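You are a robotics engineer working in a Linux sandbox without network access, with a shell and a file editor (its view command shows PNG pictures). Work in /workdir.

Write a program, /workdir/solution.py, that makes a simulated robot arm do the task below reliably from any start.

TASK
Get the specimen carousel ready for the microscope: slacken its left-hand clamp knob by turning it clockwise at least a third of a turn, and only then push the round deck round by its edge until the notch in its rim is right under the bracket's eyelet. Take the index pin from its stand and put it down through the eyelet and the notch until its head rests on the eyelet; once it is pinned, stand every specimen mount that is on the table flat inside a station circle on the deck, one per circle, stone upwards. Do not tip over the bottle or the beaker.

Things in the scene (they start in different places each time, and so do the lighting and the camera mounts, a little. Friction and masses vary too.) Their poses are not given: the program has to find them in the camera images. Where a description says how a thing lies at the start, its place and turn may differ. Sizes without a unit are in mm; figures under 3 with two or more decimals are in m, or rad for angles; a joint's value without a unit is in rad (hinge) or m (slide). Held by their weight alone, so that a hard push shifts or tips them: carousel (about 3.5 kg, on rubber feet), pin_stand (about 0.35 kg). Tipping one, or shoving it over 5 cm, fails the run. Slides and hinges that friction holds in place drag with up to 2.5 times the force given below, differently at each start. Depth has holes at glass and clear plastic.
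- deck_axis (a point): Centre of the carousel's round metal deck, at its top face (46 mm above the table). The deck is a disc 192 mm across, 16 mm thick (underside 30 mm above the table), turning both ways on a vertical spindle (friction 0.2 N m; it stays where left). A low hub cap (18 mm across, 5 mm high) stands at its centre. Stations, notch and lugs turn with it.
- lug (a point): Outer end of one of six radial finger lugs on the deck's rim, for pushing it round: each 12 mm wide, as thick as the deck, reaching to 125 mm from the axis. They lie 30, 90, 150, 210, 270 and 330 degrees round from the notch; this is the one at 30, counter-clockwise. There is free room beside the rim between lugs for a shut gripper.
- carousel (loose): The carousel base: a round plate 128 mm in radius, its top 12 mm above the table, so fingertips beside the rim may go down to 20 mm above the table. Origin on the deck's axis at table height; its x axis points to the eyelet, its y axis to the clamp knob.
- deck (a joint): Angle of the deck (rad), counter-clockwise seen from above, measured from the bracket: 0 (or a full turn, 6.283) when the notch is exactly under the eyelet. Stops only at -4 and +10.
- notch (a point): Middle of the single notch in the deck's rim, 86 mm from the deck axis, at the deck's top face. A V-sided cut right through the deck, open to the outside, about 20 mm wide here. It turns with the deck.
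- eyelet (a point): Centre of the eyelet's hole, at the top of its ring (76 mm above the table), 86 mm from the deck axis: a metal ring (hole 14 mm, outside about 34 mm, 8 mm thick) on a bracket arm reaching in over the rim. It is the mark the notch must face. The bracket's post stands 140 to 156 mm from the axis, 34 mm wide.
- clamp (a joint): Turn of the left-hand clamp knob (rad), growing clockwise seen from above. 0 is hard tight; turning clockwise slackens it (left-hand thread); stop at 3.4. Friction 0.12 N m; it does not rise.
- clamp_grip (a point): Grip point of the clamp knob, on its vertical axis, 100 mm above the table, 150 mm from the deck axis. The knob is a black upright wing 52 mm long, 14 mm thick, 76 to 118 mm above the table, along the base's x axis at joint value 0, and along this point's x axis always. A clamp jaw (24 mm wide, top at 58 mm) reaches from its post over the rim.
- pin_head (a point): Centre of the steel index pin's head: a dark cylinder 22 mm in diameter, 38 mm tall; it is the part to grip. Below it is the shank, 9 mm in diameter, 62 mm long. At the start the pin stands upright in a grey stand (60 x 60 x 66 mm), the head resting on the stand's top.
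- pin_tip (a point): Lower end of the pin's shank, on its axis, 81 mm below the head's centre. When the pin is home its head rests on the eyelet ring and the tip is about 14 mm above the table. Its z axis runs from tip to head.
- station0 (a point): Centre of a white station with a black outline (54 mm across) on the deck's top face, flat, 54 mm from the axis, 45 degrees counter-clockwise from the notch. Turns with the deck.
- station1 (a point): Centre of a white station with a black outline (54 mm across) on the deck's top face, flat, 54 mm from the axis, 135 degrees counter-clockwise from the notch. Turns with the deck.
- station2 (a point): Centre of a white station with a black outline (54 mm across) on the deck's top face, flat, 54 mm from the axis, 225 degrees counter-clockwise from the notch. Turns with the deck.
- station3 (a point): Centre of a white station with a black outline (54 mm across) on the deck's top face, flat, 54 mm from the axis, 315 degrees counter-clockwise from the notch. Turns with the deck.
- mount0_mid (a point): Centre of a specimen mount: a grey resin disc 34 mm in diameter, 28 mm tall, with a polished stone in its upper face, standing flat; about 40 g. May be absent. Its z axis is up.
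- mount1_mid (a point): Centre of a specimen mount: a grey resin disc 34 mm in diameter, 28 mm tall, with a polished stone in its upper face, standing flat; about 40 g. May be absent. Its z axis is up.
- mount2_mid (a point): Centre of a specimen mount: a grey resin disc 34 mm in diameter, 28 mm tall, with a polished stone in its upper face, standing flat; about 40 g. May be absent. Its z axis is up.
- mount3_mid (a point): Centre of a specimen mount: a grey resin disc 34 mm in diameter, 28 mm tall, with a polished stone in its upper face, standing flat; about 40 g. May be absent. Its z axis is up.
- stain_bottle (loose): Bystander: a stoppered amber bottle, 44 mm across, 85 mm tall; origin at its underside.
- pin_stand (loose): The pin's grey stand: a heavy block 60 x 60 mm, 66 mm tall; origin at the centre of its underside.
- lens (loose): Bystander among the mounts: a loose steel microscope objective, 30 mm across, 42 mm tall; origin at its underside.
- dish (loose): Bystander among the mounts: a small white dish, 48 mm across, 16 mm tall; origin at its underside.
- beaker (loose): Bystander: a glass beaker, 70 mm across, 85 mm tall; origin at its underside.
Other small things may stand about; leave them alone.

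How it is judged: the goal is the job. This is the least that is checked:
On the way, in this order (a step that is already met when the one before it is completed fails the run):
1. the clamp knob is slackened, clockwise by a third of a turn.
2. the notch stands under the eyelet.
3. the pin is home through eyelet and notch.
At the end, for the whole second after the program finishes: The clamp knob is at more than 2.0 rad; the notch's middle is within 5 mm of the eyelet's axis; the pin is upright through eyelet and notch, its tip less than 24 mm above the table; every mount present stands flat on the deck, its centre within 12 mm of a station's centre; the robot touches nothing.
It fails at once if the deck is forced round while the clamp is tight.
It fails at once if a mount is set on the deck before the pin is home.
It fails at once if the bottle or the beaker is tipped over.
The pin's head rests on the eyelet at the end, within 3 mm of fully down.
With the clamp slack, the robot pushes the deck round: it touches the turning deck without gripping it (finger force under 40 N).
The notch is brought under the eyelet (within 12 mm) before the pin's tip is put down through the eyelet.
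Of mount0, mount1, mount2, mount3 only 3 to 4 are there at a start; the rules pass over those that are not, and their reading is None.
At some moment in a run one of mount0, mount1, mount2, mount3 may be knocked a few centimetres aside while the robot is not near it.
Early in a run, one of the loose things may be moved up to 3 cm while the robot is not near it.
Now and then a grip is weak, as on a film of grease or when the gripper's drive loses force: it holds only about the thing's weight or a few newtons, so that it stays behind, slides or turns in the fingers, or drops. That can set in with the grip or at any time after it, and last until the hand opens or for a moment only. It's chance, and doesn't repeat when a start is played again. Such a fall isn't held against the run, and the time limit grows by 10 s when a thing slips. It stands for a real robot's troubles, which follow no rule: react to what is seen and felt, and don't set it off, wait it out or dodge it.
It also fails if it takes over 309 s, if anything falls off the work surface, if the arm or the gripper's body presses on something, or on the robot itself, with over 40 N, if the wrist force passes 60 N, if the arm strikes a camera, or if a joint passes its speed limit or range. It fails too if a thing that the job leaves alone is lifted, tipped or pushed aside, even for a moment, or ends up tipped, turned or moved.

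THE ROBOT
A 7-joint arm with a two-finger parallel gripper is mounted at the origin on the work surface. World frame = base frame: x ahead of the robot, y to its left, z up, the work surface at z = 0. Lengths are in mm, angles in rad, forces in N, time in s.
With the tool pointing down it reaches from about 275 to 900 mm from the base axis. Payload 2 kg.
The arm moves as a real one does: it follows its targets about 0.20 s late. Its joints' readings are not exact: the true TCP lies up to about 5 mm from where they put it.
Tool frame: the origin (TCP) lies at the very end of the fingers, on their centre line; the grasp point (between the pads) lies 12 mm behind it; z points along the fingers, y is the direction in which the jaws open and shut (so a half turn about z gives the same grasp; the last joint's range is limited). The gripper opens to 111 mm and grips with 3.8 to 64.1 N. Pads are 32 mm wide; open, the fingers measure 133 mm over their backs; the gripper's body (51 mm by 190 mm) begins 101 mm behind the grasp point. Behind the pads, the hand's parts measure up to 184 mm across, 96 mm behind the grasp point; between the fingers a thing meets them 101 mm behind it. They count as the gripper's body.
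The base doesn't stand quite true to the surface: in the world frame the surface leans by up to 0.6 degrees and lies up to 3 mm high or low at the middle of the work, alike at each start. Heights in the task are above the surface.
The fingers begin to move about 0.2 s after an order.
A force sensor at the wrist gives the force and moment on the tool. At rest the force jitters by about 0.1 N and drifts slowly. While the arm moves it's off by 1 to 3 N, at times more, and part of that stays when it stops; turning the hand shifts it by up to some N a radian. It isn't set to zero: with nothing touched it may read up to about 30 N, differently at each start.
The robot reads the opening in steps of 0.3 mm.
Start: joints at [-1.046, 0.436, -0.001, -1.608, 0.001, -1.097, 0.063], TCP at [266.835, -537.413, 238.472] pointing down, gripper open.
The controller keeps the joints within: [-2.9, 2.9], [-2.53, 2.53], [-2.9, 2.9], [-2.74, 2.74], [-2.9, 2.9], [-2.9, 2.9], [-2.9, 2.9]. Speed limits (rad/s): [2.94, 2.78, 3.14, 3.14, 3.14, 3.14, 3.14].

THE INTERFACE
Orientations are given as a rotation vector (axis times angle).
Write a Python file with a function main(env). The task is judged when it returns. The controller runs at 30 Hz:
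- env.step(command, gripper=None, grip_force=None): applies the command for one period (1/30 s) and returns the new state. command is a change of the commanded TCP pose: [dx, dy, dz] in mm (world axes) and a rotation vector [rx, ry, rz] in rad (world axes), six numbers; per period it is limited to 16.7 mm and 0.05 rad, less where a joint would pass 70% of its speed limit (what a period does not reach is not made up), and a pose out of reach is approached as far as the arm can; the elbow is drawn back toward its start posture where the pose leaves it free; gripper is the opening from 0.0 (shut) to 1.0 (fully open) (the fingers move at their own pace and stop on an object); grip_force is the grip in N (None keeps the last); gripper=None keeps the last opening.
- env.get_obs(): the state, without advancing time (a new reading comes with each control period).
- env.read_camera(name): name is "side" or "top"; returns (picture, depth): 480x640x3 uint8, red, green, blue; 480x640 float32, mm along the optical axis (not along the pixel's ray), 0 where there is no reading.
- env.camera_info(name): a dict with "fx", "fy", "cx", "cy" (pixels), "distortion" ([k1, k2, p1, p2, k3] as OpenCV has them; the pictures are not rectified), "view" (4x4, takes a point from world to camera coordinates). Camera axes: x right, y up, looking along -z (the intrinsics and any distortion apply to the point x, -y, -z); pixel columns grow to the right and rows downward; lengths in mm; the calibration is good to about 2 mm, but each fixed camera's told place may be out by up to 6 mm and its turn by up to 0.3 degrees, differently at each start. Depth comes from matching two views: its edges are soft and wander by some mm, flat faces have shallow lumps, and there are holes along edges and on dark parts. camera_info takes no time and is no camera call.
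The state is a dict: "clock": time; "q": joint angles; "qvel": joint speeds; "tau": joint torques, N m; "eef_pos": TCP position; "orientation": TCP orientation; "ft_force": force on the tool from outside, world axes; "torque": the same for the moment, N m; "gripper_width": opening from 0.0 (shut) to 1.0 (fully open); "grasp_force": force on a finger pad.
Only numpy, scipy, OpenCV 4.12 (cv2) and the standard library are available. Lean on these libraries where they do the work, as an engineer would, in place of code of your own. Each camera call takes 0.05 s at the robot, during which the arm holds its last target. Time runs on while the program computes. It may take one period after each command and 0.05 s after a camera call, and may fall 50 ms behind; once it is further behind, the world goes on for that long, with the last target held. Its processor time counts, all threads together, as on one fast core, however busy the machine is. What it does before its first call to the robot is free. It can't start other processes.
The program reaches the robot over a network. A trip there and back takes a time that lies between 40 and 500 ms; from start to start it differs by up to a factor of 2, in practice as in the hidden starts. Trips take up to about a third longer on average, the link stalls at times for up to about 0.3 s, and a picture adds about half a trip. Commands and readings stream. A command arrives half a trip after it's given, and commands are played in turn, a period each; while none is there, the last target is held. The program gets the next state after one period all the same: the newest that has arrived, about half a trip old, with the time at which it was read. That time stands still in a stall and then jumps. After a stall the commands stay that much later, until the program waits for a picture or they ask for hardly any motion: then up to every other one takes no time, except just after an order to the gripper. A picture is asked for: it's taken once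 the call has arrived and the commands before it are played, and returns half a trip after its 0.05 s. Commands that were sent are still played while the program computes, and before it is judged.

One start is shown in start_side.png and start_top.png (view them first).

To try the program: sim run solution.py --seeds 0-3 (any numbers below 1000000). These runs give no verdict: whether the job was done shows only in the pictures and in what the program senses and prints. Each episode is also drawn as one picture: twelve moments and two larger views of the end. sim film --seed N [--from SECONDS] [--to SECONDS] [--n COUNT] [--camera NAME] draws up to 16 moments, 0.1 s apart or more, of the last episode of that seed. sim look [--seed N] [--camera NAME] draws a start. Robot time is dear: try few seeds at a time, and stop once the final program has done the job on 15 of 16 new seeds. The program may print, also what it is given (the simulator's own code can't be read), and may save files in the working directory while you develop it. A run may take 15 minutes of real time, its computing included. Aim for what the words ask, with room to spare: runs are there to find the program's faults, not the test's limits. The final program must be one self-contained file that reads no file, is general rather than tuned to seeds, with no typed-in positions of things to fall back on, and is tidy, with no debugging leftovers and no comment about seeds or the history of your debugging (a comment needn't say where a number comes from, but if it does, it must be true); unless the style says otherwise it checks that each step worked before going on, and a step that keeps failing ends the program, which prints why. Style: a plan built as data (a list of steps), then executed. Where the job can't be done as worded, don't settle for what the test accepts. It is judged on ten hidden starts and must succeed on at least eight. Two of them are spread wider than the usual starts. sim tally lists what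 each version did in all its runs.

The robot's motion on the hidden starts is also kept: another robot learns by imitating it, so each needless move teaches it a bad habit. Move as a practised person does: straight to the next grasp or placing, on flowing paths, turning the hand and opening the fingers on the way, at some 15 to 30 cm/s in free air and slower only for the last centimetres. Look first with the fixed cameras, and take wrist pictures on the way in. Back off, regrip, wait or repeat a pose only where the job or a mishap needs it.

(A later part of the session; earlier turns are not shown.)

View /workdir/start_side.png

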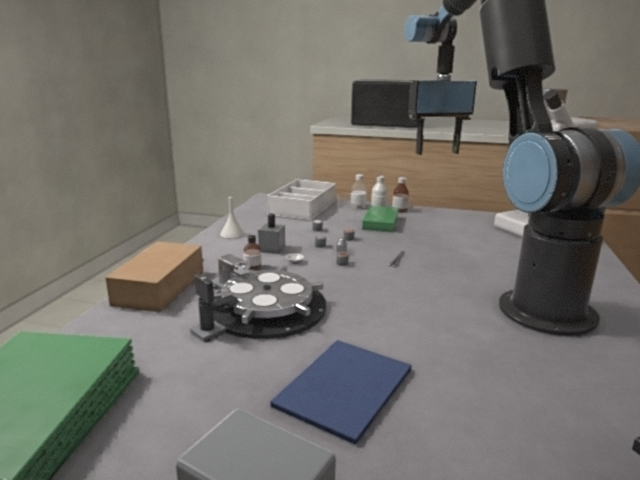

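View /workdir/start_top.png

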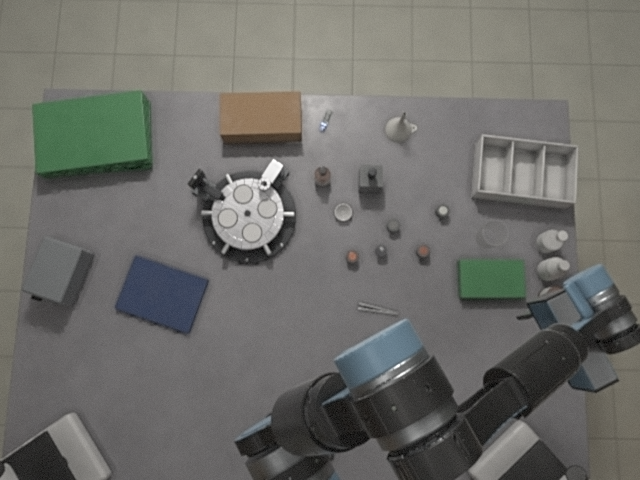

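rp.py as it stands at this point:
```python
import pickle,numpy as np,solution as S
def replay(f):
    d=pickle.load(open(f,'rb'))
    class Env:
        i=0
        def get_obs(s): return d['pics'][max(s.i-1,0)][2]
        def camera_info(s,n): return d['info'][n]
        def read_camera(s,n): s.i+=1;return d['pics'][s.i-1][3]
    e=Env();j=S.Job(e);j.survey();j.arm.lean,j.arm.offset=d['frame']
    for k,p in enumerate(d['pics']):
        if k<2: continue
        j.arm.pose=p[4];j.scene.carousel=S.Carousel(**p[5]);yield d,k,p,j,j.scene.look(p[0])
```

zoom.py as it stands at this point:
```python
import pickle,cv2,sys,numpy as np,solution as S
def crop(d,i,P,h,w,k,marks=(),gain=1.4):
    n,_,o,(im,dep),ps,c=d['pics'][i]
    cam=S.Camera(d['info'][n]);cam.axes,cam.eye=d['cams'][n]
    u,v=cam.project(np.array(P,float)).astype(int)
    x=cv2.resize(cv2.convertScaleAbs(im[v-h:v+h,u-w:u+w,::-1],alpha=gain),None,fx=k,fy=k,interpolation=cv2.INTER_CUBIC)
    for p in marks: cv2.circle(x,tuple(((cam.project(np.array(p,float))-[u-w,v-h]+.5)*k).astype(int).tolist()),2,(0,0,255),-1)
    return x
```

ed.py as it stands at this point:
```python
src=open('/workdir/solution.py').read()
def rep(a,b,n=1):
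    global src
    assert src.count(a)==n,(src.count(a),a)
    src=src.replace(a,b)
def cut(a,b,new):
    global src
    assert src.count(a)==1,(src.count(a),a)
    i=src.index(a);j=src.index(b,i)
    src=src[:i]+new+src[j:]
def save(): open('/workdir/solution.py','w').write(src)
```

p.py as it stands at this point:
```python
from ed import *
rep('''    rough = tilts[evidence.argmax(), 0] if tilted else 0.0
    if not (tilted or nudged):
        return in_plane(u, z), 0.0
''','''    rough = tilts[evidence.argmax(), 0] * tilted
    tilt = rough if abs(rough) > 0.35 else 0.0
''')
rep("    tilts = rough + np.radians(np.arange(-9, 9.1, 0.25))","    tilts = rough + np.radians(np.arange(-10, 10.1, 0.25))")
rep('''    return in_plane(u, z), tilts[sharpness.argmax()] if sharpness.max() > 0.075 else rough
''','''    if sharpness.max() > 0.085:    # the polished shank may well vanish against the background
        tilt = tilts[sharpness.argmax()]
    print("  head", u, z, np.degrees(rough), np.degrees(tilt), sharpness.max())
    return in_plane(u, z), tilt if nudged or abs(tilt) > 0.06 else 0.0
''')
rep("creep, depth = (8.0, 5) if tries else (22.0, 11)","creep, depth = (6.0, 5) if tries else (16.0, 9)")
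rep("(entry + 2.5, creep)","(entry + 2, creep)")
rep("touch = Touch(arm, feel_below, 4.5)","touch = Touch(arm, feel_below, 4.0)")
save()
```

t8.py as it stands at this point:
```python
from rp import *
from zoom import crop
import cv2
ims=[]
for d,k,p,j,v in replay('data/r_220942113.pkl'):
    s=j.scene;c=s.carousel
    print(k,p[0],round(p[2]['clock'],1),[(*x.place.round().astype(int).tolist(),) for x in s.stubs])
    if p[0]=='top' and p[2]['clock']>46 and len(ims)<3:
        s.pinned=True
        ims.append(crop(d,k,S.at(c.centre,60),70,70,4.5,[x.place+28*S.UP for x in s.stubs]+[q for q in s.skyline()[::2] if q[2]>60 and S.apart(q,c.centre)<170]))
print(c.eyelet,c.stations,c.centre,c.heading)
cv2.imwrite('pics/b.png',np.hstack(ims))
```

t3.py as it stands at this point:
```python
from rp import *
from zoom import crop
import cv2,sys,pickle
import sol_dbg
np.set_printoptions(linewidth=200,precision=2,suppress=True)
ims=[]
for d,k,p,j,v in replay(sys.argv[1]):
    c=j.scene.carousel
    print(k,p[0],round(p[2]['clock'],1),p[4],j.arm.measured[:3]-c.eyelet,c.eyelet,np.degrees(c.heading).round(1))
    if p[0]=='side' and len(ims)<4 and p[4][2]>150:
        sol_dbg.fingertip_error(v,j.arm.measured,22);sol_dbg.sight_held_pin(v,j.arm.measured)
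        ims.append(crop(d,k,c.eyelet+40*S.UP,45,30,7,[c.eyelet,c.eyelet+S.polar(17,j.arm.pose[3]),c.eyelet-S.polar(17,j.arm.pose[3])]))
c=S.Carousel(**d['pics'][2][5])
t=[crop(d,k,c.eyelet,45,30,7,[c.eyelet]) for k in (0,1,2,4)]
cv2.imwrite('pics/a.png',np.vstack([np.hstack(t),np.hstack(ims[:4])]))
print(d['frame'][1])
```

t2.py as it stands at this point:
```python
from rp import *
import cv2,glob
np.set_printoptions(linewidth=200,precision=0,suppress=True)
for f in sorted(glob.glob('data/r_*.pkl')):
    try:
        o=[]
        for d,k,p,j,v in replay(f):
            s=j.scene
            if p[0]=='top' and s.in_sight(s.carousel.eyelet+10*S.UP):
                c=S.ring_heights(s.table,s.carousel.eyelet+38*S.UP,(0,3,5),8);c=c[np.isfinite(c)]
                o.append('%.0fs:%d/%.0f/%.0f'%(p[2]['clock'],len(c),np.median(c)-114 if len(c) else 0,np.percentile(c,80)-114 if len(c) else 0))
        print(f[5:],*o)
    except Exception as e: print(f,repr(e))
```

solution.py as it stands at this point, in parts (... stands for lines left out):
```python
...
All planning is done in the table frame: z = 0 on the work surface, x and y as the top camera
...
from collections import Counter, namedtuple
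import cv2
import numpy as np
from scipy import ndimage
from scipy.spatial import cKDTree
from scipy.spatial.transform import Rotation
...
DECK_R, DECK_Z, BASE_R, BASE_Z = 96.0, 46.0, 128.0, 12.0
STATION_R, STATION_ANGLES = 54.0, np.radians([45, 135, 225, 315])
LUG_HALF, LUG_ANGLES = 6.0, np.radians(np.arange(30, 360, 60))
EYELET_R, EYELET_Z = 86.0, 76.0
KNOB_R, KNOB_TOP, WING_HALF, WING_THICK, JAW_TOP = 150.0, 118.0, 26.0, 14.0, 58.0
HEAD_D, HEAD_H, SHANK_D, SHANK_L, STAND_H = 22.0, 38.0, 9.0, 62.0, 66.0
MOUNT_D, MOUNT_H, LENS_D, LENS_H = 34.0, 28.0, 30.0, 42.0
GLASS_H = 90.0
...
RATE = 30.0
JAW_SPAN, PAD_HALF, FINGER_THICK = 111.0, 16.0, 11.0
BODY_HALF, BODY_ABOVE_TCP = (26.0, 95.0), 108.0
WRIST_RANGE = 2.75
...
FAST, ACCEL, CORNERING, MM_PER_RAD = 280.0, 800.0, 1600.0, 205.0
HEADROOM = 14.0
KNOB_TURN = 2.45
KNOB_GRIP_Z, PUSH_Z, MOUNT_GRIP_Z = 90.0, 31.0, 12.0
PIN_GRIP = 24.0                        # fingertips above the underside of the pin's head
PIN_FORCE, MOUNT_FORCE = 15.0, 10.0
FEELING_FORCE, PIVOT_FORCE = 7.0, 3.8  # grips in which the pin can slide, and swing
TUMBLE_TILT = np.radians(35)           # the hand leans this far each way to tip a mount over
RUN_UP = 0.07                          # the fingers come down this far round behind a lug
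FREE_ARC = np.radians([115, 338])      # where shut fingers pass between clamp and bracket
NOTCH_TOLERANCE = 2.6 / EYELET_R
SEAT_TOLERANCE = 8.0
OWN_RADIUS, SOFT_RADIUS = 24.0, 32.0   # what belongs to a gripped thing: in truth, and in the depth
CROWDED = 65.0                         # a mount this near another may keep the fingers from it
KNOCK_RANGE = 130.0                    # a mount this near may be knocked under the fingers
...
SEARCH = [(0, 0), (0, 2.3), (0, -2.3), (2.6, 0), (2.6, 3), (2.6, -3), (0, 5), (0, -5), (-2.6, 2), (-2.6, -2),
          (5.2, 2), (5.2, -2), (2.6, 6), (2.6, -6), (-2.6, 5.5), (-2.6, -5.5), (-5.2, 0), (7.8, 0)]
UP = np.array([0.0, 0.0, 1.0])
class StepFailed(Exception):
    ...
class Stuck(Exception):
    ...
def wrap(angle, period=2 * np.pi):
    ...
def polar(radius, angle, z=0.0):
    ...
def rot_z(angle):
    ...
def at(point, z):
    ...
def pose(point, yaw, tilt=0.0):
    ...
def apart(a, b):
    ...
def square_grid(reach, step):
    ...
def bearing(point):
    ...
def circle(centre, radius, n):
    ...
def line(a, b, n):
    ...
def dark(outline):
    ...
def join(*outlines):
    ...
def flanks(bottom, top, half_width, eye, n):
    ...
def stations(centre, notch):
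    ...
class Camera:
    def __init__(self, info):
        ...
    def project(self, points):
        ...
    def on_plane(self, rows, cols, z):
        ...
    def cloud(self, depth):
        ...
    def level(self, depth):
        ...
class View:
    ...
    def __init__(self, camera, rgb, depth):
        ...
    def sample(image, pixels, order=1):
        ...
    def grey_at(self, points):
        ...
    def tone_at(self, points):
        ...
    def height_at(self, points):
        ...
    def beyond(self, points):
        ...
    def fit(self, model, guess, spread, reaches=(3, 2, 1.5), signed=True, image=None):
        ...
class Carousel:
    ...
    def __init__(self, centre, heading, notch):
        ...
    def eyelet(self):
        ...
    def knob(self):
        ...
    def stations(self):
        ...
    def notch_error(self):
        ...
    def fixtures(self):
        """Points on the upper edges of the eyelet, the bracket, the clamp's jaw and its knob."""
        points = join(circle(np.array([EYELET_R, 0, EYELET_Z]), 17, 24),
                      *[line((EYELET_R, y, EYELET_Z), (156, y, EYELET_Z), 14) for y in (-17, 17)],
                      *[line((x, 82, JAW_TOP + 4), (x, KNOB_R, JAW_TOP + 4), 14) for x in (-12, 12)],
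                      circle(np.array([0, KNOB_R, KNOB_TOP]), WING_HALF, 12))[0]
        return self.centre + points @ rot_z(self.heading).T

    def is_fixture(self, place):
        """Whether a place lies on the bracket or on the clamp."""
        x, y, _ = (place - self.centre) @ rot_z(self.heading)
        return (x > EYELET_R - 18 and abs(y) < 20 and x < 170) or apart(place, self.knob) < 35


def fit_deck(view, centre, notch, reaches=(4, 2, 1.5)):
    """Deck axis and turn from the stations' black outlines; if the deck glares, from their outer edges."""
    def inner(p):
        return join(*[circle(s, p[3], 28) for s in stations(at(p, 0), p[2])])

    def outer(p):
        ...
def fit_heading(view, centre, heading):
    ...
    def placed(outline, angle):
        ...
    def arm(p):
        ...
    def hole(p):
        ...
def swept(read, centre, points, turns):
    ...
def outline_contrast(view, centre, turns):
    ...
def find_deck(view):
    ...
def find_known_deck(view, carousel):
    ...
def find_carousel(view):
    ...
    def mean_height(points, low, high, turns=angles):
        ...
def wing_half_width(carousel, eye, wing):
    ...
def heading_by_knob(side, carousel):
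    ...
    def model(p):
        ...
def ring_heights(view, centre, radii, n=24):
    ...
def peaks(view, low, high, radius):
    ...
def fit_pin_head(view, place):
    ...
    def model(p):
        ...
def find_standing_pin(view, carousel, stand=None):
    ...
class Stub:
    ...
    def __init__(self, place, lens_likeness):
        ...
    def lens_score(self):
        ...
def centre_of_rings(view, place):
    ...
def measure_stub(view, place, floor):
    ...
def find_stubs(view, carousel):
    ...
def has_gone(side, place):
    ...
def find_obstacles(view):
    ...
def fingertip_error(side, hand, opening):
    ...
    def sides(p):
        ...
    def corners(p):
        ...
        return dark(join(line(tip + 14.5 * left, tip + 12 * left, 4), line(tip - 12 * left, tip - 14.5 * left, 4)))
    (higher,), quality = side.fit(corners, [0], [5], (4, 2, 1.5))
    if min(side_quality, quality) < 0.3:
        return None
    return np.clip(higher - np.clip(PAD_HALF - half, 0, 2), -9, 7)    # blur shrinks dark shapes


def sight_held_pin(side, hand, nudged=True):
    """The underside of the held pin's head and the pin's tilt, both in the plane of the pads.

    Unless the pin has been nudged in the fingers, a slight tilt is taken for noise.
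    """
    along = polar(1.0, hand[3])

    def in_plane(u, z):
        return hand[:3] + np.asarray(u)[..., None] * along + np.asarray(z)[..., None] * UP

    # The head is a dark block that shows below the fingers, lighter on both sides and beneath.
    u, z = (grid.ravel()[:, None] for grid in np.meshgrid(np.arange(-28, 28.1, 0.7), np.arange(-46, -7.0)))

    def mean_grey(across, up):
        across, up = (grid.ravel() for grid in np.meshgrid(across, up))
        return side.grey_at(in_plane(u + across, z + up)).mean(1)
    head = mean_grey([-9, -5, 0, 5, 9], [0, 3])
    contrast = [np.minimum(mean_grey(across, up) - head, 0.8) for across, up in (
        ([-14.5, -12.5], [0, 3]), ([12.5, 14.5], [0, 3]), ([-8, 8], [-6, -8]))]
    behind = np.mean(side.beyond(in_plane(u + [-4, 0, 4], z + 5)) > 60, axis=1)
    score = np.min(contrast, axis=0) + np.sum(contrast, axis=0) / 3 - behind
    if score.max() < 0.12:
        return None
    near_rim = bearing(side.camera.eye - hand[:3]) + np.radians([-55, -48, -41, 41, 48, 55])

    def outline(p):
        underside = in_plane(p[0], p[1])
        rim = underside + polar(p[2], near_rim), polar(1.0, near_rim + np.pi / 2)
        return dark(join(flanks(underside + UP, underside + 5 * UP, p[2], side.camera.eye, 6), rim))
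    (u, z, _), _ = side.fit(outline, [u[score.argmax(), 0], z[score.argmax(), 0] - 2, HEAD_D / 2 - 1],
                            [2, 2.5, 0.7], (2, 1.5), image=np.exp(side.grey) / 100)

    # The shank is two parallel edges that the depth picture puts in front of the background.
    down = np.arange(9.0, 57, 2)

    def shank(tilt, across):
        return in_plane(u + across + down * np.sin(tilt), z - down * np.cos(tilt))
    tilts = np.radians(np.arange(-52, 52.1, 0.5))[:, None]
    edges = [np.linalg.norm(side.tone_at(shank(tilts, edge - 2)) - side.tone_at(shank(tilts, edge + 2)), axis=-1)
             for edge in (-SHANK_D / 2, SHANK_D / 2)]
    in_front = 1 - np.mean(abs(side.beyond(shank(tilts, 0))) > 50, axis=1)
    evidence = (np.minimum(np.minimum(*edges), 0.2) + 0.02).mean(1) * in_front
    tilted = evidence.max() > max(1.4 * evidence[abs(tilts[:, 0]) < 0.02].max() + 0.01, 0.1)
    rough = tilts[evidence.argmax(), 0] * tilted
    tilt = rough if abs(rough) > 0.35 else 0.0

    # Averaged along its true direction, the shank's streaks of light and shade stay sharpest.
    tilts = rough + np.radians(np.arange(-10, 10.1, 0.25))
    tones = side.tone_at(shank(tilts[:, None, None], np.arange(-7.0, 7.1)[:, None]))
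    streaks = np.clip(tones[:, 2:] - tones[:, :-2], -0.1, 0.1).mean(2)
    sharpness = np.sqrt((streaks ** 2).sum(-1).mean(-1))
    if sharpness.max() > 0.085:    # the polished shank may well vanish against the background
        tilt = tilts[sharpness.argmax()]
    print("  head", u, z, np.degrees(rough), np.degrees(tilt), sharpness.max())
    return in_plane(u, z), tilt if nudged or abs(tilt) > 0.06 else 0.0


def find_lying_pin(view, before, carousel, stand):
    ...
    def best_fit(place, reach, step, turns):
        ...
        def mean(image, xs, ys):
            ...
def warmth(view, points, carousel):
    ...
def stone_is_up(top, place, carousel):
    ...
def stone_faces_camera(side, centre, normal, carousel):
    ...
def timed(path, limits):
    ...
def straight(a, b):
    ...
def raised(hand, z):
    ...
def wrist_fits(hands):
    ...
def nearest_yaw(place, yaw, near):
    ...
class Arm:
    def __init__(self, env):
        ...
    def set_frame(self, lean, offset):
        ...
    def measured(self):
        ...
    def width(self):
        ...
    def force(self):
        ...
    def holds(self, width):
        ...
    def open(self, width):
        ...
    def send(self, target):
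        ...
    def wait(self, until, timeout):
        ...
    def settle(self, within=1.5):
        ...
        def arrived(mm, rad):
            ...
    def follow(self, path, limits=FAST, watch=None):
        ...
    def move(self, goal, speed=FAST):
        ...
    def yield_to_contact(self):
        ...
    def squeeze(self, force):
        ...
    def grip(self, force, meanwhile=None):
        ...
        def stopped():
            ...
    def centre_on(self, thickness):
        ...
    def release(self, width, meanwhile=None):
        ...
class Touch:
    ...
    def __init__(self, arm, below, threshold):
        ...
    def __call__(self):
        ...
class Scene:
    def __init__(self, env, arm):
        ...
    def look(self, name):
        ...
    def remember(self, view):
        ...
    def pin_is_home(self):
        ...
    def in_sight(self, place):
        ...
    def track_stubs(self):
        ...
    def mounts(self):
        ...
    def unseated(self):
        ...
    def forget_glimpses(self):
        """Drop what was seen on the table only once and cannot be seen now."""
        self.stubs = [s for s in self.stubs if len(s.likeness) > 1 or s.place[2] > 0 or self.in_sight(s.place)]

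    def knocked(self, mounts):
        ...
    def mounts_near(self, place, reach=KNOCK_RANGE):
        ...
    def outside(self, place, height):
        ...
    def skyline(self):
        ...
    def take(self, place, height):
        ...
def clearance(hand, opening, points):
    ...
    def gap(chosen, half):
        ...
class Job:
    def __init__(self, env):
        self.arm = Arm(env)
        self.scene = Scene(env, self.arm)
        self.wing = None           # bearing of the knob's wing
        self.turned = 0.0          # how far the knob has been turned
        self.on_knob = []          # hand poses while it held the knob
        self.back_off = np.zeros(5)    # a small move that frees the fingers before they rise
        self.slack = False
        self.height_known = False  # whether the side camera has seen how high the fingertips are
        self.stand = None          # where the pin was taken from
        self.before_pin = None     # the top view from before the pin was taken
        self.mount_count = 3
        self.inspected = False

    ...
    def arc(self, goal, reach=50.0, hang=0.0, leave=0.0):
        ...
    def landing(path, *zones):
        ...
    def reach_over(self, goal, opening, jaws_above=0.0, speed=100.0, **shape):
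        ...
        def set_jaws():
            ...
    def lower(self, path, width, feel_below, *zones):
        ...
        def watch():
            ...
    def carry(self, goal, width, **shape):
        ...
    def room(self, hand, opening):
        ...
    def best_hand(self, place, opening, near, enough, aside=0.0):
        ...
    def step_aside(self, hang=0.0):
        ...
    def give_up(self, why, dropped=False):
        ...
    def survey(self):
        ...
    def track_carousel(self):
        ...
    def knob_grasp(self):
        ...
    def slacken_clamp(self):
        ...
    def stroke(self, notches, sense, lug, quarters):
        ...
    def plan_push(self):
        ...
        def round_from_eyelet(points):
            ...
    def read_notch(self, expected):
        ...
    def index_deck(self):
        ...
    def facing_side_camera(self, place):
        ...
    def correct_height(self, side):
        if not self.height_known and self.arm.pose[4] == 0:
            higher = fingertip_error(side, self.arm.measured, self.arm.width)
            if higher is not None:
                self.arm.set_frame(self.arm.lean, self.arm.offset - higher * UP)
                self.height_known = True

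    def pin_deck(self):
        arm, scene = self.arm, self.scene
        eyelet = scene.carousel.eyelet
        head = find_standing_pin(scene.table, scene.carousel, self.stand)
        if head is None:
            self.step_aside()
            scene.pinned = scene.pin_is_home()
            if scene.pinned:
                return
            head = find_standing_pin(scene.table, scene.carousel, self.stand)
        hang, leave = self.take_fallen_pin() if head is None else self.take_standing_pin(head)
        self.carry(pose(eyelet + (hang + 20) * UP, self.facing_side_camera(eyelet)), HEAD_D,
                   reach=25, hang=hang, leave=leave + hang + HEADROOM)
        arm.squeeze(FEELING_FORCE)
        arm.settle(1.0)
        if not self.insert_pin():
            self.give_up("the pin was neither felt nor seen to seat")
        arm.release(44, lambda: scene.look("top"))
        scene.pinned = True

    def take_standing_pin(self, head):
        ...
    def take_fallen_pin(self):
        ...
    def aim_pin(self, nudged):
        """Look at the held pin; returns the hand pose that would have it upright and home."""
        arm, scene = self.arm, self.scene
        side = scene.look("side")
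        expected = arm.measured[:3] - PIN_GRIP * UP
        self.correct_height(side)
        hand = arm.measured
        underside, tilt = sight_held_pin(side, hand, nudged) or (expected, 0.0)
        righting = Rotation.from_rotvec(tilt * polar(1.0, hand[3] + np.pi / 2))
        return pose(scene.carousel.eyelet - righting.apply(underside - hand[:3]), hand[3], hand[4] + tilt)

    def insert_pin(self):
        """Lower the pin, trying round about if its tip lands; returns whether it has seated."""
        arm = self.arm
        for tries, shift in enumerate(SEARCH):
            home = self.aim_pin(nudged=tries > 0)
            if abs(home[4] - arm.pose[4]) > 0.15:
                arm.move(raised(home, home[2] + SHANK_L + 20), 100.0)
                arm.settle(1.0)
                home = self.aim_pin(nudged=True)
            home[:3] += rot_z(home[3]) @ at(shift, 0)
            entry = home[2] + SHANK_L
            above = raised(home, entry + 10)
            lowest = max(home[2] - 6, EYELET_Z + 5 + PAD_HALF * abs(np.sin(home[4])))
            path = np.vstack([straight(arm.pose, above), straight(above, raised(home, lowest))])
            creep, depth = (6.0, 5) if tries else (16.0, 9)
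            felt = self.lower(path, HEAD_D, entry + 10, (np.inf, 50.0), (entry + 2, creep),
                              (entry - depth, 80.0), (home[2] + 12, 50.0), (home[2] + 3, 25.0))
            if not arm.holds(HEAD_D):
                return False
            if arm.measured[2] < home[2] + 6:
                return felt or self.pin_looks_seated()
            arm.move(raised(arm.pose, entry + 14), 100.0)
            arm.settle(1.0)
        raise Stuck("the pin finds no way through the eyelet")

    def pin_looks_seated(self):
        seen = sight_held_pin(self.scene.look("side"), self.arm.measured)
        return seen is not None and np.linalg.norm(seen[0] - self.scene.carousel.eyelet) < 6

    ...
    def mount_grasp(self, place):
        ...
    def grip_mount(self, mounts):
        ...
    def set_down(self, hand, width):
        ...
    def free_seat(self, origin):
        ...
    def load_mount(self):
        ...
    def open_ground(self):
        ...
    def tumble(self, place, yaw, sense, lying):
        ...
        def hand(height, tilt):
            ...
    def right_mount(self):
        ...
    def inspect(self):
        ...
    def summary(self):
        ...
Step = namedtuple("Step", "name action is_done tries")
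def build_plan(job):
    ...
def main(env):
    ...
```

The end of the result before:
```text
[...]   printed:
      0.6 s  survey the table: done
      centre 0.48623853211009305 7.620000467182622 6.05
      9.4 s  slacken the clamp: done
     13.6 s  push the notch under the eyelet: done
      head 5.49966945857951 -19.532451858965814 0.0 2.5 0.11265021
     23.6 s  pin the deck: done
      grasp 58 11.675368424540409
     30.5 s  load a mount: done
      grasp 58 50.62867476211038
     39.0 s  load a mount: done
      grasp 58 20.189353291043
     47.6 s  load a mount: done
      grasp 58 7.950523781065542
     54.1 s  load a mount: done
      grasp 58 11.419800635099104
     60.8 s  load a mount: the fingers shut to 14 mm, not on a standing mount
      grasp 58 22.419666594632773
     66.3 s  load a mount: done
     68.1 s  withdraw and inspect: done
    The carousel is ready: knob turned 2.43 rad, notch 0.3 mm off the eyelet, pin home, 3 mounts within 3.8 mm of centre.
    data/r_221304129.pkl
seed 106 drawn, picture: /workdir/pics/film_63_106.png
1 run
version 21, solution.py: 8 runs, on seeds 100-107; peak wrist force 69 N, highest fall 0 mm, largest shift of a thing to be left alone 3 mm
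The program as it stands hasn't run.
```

```bash
cd /workdir && sim tally | grep -E "102|103" ; cat > t8.py <<'E'
from rp import *
from zoom import crop
import cv2
ims=[]
for d,k,p,j,v in replay('data/r_221304129.pkl'):
    s=j.scene;c=s.carousel
    print(k,p[0],round(p[2]['clock'],1),p[4].round(1),[(*x.place.round().astype(int).tolist(),round(x.likeness[0],1)) for x in s.stubs])
    if p[2]['clock']>42 and len(ims)<12:
        ims.append(crop(d,k,S.at(c.centre,60),60,70,3,[x.place+28*S.UP for x in s.stubs]))
ims+=[ims[0]*0]*(-len(ims)%4)
cv2.imwrite('pics/b.png',np.vstack([np.hstack(ims[i:i+4]) for i in range(0,len(ims),4)]))
d=pickle.load(open('data/r_221283805.pkl','rb'));cs=[S.Carousel(**d['pics'][k][5]) for k in (2,3,4)];print(cs[2].knob-cs[1].knob)
E
python t8.py; sed -i 's/np.hstack(ims\[:4\])/np.hstack((ims*2)[:4])/' t3.py; python t3.py data/r_221287552.pkl | head -14
```

View /workdir/pics/b.png

View /workdir/pics/a.png

```text
version 16, dev.py: 7 runs, on seeds 20,102-103,106; peak wrist force 27 N, highest fall 2 mm, largest shift of a thing to be left alone 5 mm
2 top 5.1 [4.346e+02 2.927e+02 9.000e+01 4.000e-01 0.000e+00] [(543, -15, 0, np.float32(-7.5)), (509, -299, 0, np.float32(-1.8)), (440, -144, 0, np.float32(4.0)), (381, -241, 0, np.float32(-2.3))]
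3 top 9.4 [436.3 300.1  90.   -2.    0. ] [(543, -15, 0, np.float32(-7.5)), (510, -299, 0, np.float32(-2.0)), (441, -144, 0, np.float32(4.4)), (381, -241, 0, np.float32(-1.5))]
4 top 13.6 [438.   73.2  31.   -0.5   0. ] [(544, -15, 0, np.float32(-6.8)), (510, -299, 0, np.float32(-1.7)), (440, -146, 0, np.float32(3.4)), (381, -241, 0, np.float32(-2.2))]
5 side 20.8 [5.862e+02 2.093e+02 1.820e+02 4.000e-01 0.000e+00] [(544, -15, 0, np.float32(-6.8)), (510, -299, 0, np.float32(-1.7)), (440, -146, 0, np.float32(3.4)), (381, -241, 0, np.float32(-2.2))]
6 top 23.5 [5.812e+02 2.072e+02 9.570e+01 4.000e-01 0.000e+00] [(543, -15, 0, np.float32(-6.4)), (510, -300, 0, np.float32(-2.1)), (442, -145, 0, np.float32(4.1)), (381, -240, 0, np.float32(-1.7))]
7 side 25.8 [542.7 -15.1  54.   -1.    0. ] [(543, -15, 0, np.float32(-6.4)), (510, -300, 0, np.float32(-2.1)), (442, -145, 0, np.float32(4.1)), (381, -240, 0, np.float32(-1.7))]
8 top 27.0 [542.7 -15.1  12.   -1.    0. ] [(509, -301, 0, np.float32(-2.5)), (444, -145, 0, np.float32(4.2)), (381, -241, 0, np.float32(-2.0)), (543, -15, 0, np.float32(-6.4))]
9 top 30.5 [525.3 217.   59.3  -1.6   0. ] [(509, -299, 0, np.float32(-1.4)), (440, -143, 0, np.float32(4.3)), (381, -241, 0, np.float32(-1.8))]
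10 side 33.3 [ 381.1 -240.6   54.    -1.6    0. ] [(509, -299, 0, np.float32(-1.4)), (440, -143, 0, np.float32(4.3)), (381, -241, 0, np.float32(-1.8))]
11 top 34.5 [ 381.1 -240.6   12.    -1.6    0. ] [(526, 216, 46, np.float32(-6.3)), (509, -299, 0, np.float32(-1.4)), (440, -143, 0, np.float32(4.3)), (381, -241, 0, np.float32(-1.8))]
12 side 37.3 [565.4 152.  100.   -1.6   0. ] [(526, 216, 46, np.float32(-6.3)), (509, -299, 0, np.float32(-1.4)), (440, -143, 0, np.float32(4.3)), (381, -241, 0, np.float32(-1.8))]
13 top 38.9 [565.4 152.   59.6  -1.6   0. ] [(510, -300, 0, np.float32(-2.4)), (442, -145, 0, np.float32(3.8)), (526, 216, 46, np.float32(-6.3))]
14 side 41.9 [ 509.7 -299.8   54.    -1.6    0. ] [(510, -300, 0, np.float32(-2.4)), (442, -145, 0, np.float32(3.8)), (526, 216, 46, np.float32(-6.3))]
15 top 43.0 [ 509.7 -299.8   12.    -1.6    0. ] [(566, 150, 46, np.float32(-2.1)), (560, 238, 46, np.float32(-5.9)), (510, -300, 0, np.float32(-2.4)), (442, -145, 0, np.float32(3.8))]
16 side 46.0 [460.3 177.  100.   -1.6   0. ] [(566, 150, 46, np.float32(-2.1)), (560, 238, 46, np.float32(-5.9)), (510, -300, 0, np.float32(-2.4)), (442, -145, 0, np.float32(3.8))]
17 top 47.5 [460.3 177.   59.3  -1.6   0. ] [(576, 68, 12, np.float32(2.4)), (439, -143, 0, np.float32(3.4)), (566, 150, 46, np.float32(-2.1)), (560, 238, 46, np.float32(-5.9))]
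18 side 49.4 [560.4 238.3 100.   -0.8   0. ] [(576, 68, 12, np.float32(2.4)), (439, -143, 0, np.float32(3.4)), (566, 150, 46, np.float32(-2.1)), (560, 238, 46, np.float32(-5.9))]
19 top 50.6 [560.4 238.3  58.   -0.8   0. ] [(441, -143, 0, np.float32(3.0)), (566, 149, 46, np.float32(-1.6)), (461, 173, 46, np.float32(-3.0)), (560, 238, 46, np.float32(-5.9))]
20 side 52.3 [525.3 217.  100.   -0.8   0. ] [(441, -143, 0, np.float32(3.0)), (566, 149, 46, np.float32(-1.6)), (461, 173, 46, np.float32(-3.0)), (560, 238, 46, np.float32(-5.9))]
21 top 54.0 [525.3 217.   58.4  -0.8   0. ] [(580, 59, 12, np.float32(1.1)), (440, -143, 0, np.float32(3.4)), (567, 150, 46, np.float32(-1.8)), (461, 173, 46, np.float32(-3.0)), (560, 238, 46, np.float32(-5.9))]
22 side 56.0 [580.   58.8  66.   -1.2   0. ] [(580, 59, 12, np.float32(1.1)), (440, -143, 0, np.float32(3.4)), (567, 150, 46, np.float32(-1.8)), (461, 173, 46, np.float32(-3.0)), (560, 238, 46, np.float32(-5.9))]
23 top 57.2 [580.   58.8  24.   -1.2   0. ] [(441, -144, 0, np.float32(4.1)), (580, 59, 12, np.float32(1.1)), (567, 150, 46, np.float32(-1.8)), (461, 173, 46, np.float32(-3.0)), (560, 238, 46, np.float32(-5.9))]
24 top 60.8 [434.7 292.6 175.   -1.2   0. ] [(440, -144, 0, np.float32(4.4)), (567, 152, 46, np.float32(-2.2)), (523, 219, 46, np.float32(-5.2)), (459, 169, 46, np.float32(-2.2))]
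25 side 62.2 [458.6 168.8 100.   -1.2   0. ] [(440, -144, 0, np.float32(4.4)), (567, 152, 46, np.float32(-2.2)), (523, 219, 46, np.float32(-5.2)), (459, 169, 46, np.float32(-2.2))]
[0.08486249 0.1772361  0.        ]
2 top 5.2 [516.35 267.83  90.     3.15   0.  ] [-104.32  136.14   17.71] [620.85 130.08  76.  ] 7.4
3 top 9.0 [516.57 268.34  90.     0.7    0.  ] [-104.27  138.13   12.43] [620.78 130.08  76.  ] 7.4
4 top 14.5 [640.67  56.86  31.     2.75   0.  ] [ 19.86 -73.49 -46.23] [620.83 130.14  76.  ] 7.4
5 side 14.8 [640.67  56.86  31.     2.75   0.  ] [ 19.93 -73.23 -46.29] [620.83 130.14  76.  ] 7.4
6 side 20.9 [620.83 130.14 182.     0.36   0.  ] [ -0.04  -0.06 104.78] [620.83 130.14  76.  ] 7.4
  finger 1.1 half 14.1 higher 1.9 q 1.00 1.00
  head u -3.3 z -9.3 score 0.59 False
  head tilt 0.0 shift -1.0 tip -1.0
7 side 24.3 [623.93 131.32 161.31   0.36   0.  ] [ 2.75  1.04 84.85] [620.83 130.14  76.  ] 7.4
  finger 0.8 half 14.7 higher -7.4 q 0.88 0.50
  head u -4.9 z -14.0 score 0.70 False
  head tilt 4.0 shift -2.0 tip 2.3
8 side 26.3 [624.21 133.89 166.14   0.36  -0.03] [ 3.14  3.63 90.18] [620.83 130.14  76.  ] 7.4
  finger 0.2 half 14.4 higher 1.8 q 1.00 0.50
```

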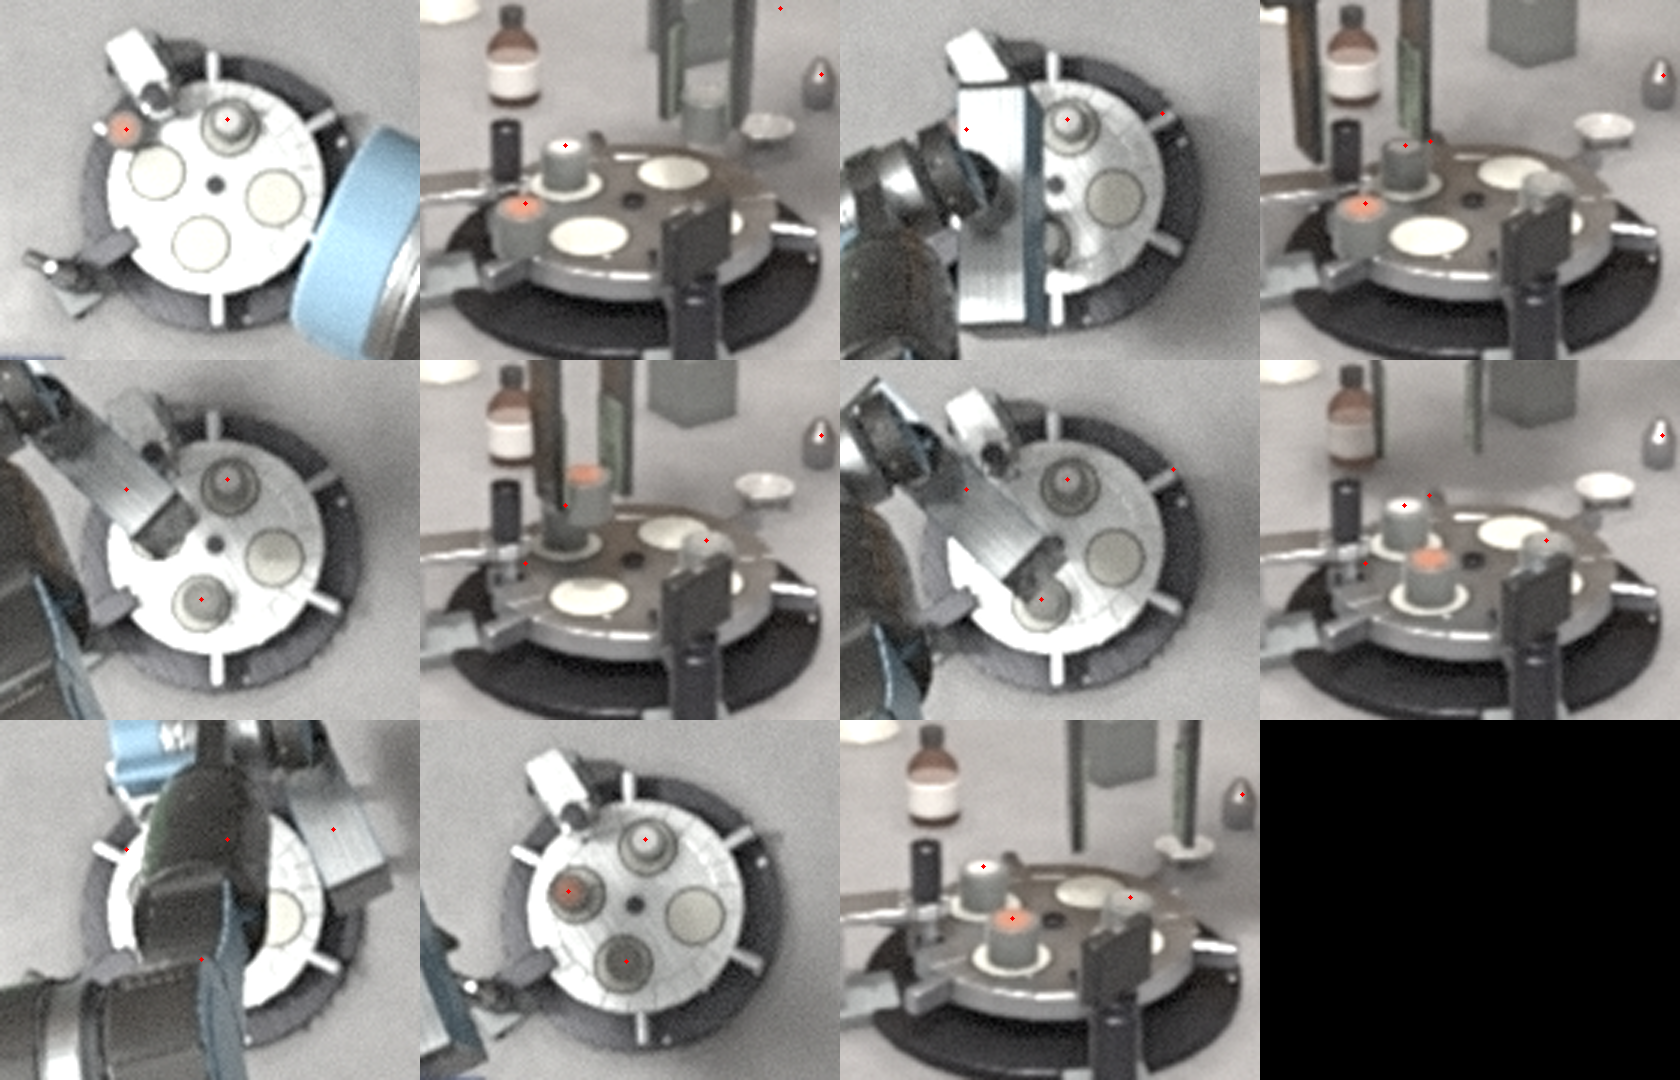

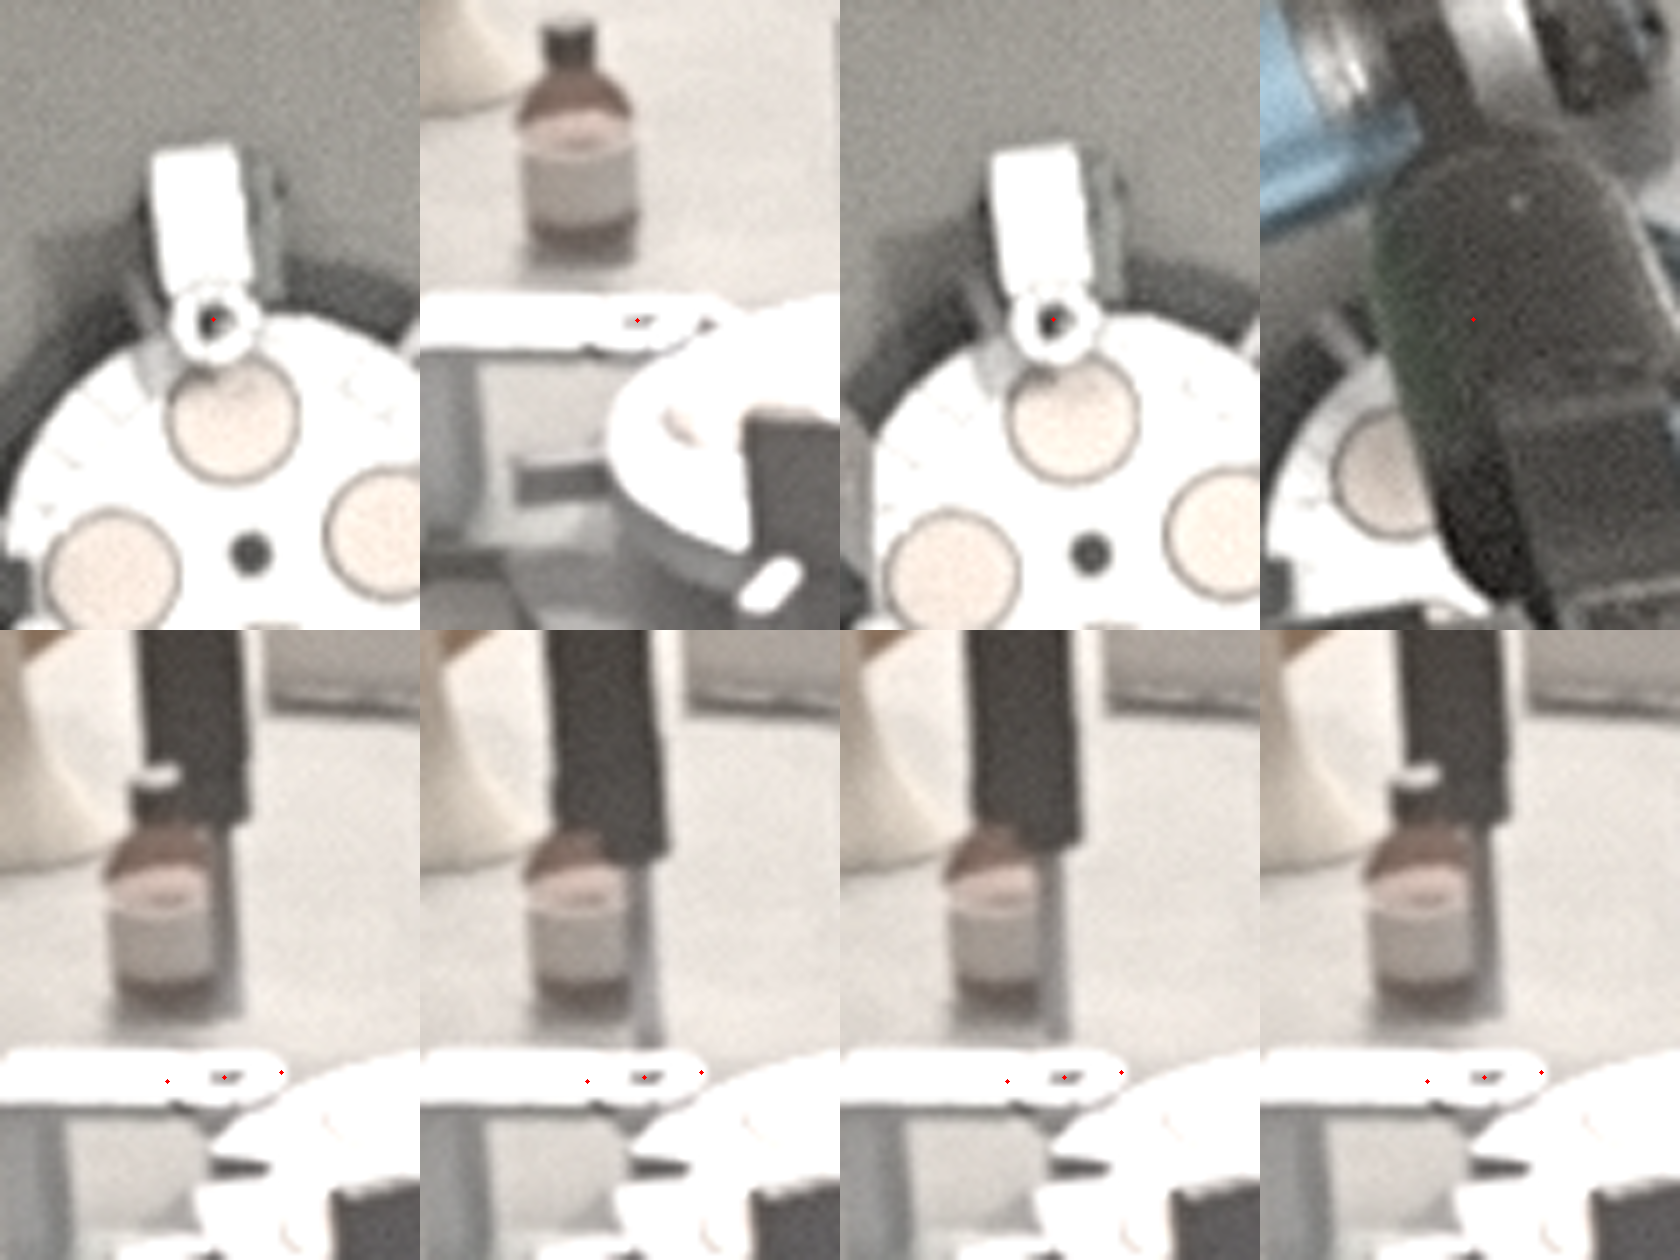

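```bash
cd /workdir && cat > p.py <<'E'
from ed import *
rep('''    def is_fixture(self, place):
        """Whether a place lies on the bracket or on the clamp."""
        x, y, _ = (place - self.centre) @ rot_z(self.heading)
        return (x > EYELET_R - 18 and abs(y) < 20 and x < 170) or apart(place, self.knob) < 35
''','''    def is_fixture(self, place):
        """Whether a place lies on the bracket, on the clamp or, lower than the deck, at a lug."""
        x, y, _ = (place - self.centre) @ rot_z(self.heading)
        lugs = self.centre + polar(np.array([[105.0], [115], [123]]), self.notch + LUG_ANGLES)
        return ((EYELET_R - 18 < x < 170 and abs(y) < 20) or apart(place, self.knob) < 35
                or (place[2] < DECK_Z and apart(lugs, place).min() < 19))
''')
rep('''        """Drop what was seen on the table only once and cannot be seen now."""
        self.stubs = [s for s in self.stubs if len(s.likeness) > 1 or s.place[2] > 0 or self.in_sight(s.place)]''',
'''        """Drop what was seen off the deck only once and cannot be seen now."""
        self.stubs = [s for s in self.stubs if len(s.likeness) > 1 or s.place[2] == DECK_Z or self.in_sight(s.place)]''')
rep('''def sight_held_pin(side, hand, nudged=True):''','''def sight_held_pin(side, hand, expected, nudged=True):''')
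rep('''    Unless the pin has been nudged''','''    The underside is `expected` this far below the fingertips; it slips down more readily than up.
    Unless the pin has been nudged''')
rep('''    if score.max() < 0.12:
        return None
''','''    sunk = -z[:, 0] - expected
    score -= 0.08 * np.maximum(-sunk - 3, 0) + 0.01 * np.maximum(sunk - 3, 0)
    if score.max() < 0.12:
        return None
''')
rep('''        self.before_pin = None ''','''        self.pin_hang = PIN_GRIP   # how far the underside of the held pin's head is below the fingertips
        self.before_pin = None ''')
rep('''                self.height_known = True
''','''                self.pin_hang += higher
                self.height_known = True
''')
rep('''        self.carry(pose(eyelet + (hang + 20)''','''        self.pin_hang = PIN_GRIP - 2
        self.carry(pose(eyelet + (hang + 20)''')
rep('''        expected = arm.measured[:3] - PIN_GRIP * UP
''','')
rep('''        underside, tilt = sight_held_pin(side, hand, nudged) or (expected, 0.0)
''','''        underside, tilt = sight_held_pin(side, hand, self.pin_hang, nudged) or (hand[:3] - self.pin_hang * UP, 0.0)
        self.pin_hang = hand[2] - underside[2]
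''')
rep('''sight_held_pin(self.scene.look("side"), self.arm.measured)''','''sight_held_pin(self.scene.look("side"), self.arm.measured, self.pin_hang)''')
rep("            if arm.measured[2] < home[2] + 6:","            if arm.measured[2] < home[2] + 14:")
save()
E
python p.py
cat > t4.py <<'E'
from rp import *
import glob,time,io,contextlib
np.set_printoptions(precision=1,suppress=True)
for f in sorted(glob.glob('data/r_*.pkl')):
    try:
        o=[];first=True
        for d,k,p,j,v in replay(f):
            c=j.scene.carousel
            if p[0]=='side' and S.apart(p[4],c.eyelet)<9 and p[4][2]>150 and first:
                first=False
                with contextlib.redirect_stdout(io.StringIO()):
                    h=j.arm.measured;a=S.sight_held_pin(v,h,20,False);b=S.sight_held_pin(v,h,0 if 0 else 23,False)
                o.append(str(((a[0]-h[:3])@S.rot_z(h[3]))[[0,2]])+str(((b[0]-h[:3])@S.rot_z(h[3]))[[0,2]]))
            if p[0]=='top' and p[2]['clock']>22:
                ce,n,q=S.fit_deck(v,c.centre,c.notch,(2,1.5))
                if q>.45:o.append('%.1f(%.1f)'%(S.wrap(n-c.heading)*86,S.apart(ce,c.centre)))
        print(f[7:-4],'start %.1f'%(c.notch_error*86),*o)
    except TypeError as e: pass
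E
python t4.py
```

```text
216364680 start 0.6 [  4.2 -16.1][  4.2 -16.1] 0.1(0.1) 0.2(0.3) 0.1(0.1) 0.0(0.2) 0.2(0.2) -0.3(0.7)
216369253 start -1.9 [ -1.5 -16.4][ -1.5 -16.4] -2.2(0.2) -2.1(0.2) -1.9(0.3) -2.2(0.1) -1.8(0.3) -2.1(0.1) -2.8(0.3) -2.2(0.3) -2.0(0.1)
216371465 start 0.3 [ -1.5 -21.6][ -1.5 -21.6] 0.7(0.1) 0.4(0.3) 0.3(0.1) 0.3(0.3) 0.6(0.4) 1.0(0.3) 0.7(0.2)
216596100 start -0.3 [ -1.6 -17.8][ -1.6 -17.8] -0.1(0.2) 0.3(0.2) -0.3(0.2) -0.3(0.1) -0.2(0.0) -0.0(0.0) -0.3(0.2) -0.2(0.1) 0.2(0.5) -0.4(0.1) -0.3(0.4) -0.4(0.4) -0.8(0.5) -0.6(0.4)
216936705 start -0.4 [ -2.9 -18.3][ -2.9 -18.4] -0.3(0.1) -0.2(0.2) -0.2(0.0) -0.2(0.0) -0.2(0.0) -0.2(0.0) -0.4(0.1) -0.2(0.1)
216978740 start 1.2 1.0(0.2) 1.0(0.2) 1.0(0.2) 1.0(0.2)
217012486 start -0.6 -0.4(0.1) -0.6(0.2) -0.6(0.2) -0.5(0.2) -0.5(0.2)
217650214 start -0.6 -0.5(0.1) -0.5(0.1) [-27.9 -22.7][-27.9 -22.7] -0.3(0.2) -0.1(0.3) -0.5(0.1) -0.8(0.2) -0.3(0.1) -0.3(0.0) -0.2(0.1) -0.5(0.2)
217729378 start -0.4 [ -2.6 -18.6][ -2.6 -18.7] -0.2(0.1) -0.4(0.2) -0.3(0.1) -0.3(0.1) -0.2(0.1)
218288431 start -0.5 [ -2.6 -19.2][ -2.5 -19.4] -0.2(0.2) -0.3(0.1) -0.0(0.5) -0.3(0.1) -0.4(0.3) -0.3(0.1)
218594583 start -0.8 [ -1.5 -14.8][ 15.8 -33.5] -0.2(0.0) -0.3(0.0) -0.0(0.4) -0.2(0.1) -0.1(0.2) -0.0(0.2) -0.2(0.4)
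218618961 start 1.3 [ -1.6 -15.9][ -1.6 -16. ] 1.3(0.1) 1.5(0.2) 1.4(0.1) 1.7(0.2) 1.4(0.2) 1.4(0.4)
218636035 start 2.0 [ -2.9 -18.2][ -2.9 -18.1] 1.9(0.1) 1.9(0.1) 1.8(0.1) 2.4(0.3) 1.9(0.1) 2.1(0.4) 1.6(0.4) 2.2(0.4) 1.7(0.3)
218645192 start 0.8 [ -0.8 -15.9][ -0.8 -15.9] 0.5(0.1) 0.2(0.2) 1.2(0.4) 0.9(0.2) 0.3(0.1) 0.3(0.2) 0.6(0.1) 0.4(0.1)
218730179 start 0.5 [  0.2 -19.8][  0.2 -19.8] 0.2(0.2) 0.2(0.2) -0.0(0.2) 0.0(0.1) 0.4(0.1) 0.1(0.2) 0.1(0.2) 0.3(0.4)
218750153 start 0.3 [  2.6 -17.6][  2.6 -17.6] -0.0(0.1) 0.0(0.1) -0.0(0.1) 0.1(0.0) 0.0(0.3) 0.0(0.1) 0.1(0.1) 0.0(0.1) 0.0(0.1) 0.1(0.1) 0.1(0.1) 0.1(0.1) 0.0(0.1) 0.0(0.1) 0.0(0.1) 0.0(0.1)
219167740 start 0.6 [  3.8 -17.1][  3.8 -17.1] 0.3(0.2) 0.3(0.2) 0.3(0.1) -0.1(0.3) 1.0(0.4) 0.5(0.1) 0.2(0.4)
219170978 start 0.3 [  2.2 -16.8][  2.2 -16.8] 0.1(0.1) 0.1(0.1) 0.1(0.1) 0.2(0.0) 0.3(0.3) 0.2(0.0) 0.3(0.3) 0.1(0.4) -0.0(0.4)
219194194 start 0.1 [ -1.7 -17. ][ -1.7 -17. ] -0.0(0.2) 0.0(0.0) 0.2(0.2) -0.0(0.1) -0.3(0.2) 0.1(0.1) -0.0(0.1) 0.2(0.1) 0.2(0.2) 0.3(0.3)
219324095 start 0.5 [ -2.6 -16. ][ -2.6 -16. ] 0.4(0.3) 0.5(0.1) 0.6(0.1) 0.5(0.2) 0.5(0.2) 0.4(0.1) 0.8(0.2) 0.6(0.3) 0.5(0.1)
219548918 start 1.0 0.7(0.0) [  0.7 -19.6][  0.7 -19.7] 0.7(0.1) 0.8(0.0) 0.7(0.1) 0.8(0.0) 0.7(0.1) 0.7(0.1)
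219803564 start 1.0 [  1.7 -22.1][  1.7 -22.1] 1.0(0.2)
219807362 start 0.6 [ -2.4 -17.8][ -2.3 -17.9] 0.6(0.2)
219809496 start -0.7 [ -3.2 -18.2][ -3.2 -18.3] -0.2(0.1)
219894614 start 1.2 [  0.4 -17.4][  0.4 -17.5] 0.9(0.4) 0.8(0.3) 1.0(0.2) 1.0(0.3) 1.4(0.3) 1.0(0.5) 1.0(0.4) 0.9(0.4) 0.9(0.4)
219895627 start -0.3 [ -2.6 -20.5][ -2.6 -20.5] -0.2(0.2) -0.4(0.2) -0.2(0.2) -0.3(0.1) -0.3(0.1) -0.2(0.0) -0.2(0.2) -0.2(0.2) 0.0(0.1) -0.2(0.1)
219984210 start 0.7 0.2(0.1) 0.3(0.1)
220037689 start -0.2 -0.4(0.1) -0.4(0.2) -0.3(0.1) -0.3(0.1)
220518438 start 0.8 [ -2.2 -19.4][ -2.2 -19.5]
220942113 start 0.0 [  1.6 -19.9][  1.6 -20.1] -0.7(0.1) -0.6(0.1) -0.7(0.2) -0.8(0.4) -0.8(0.1) -1.0(0.3) -0.9(0.2) -0.9(0.2) -0.8(0.2) -0.8(0.1) -0.9(0.2) -0.8(0.2) -0.7(0.2) -0.8(0.2)
221283805 start 0.8 [ -2.8 -19.6][ -2.8 -20. ] 0.4(0.0) 0.3(0.1) 0.5(0.3) 0.4(0.1) 0.6(0.2) 0.5(0.1) 0.8(0.3) 0.6(0.3)
221287552 start 0.3 [ -3.  -21.8][ -3.2 -22.1] 0.8(0.2) 0.7(0.1) 0.8(0.2) 0.8(0.2) 1.0(0.1) 0.9(0.2) 0.7(0.3) 0.9(0.3)
221304129 start 0.3 [  5.5 -19.5][  5.5 -19.6] -0.8(0.1) -1.0(0.2) -0.8(0.1) -1.2(0.4) -1.0(0.1) -1.1(0.2) -1.0(0.1) -1.3(0.3) 2.2(0.1)
```

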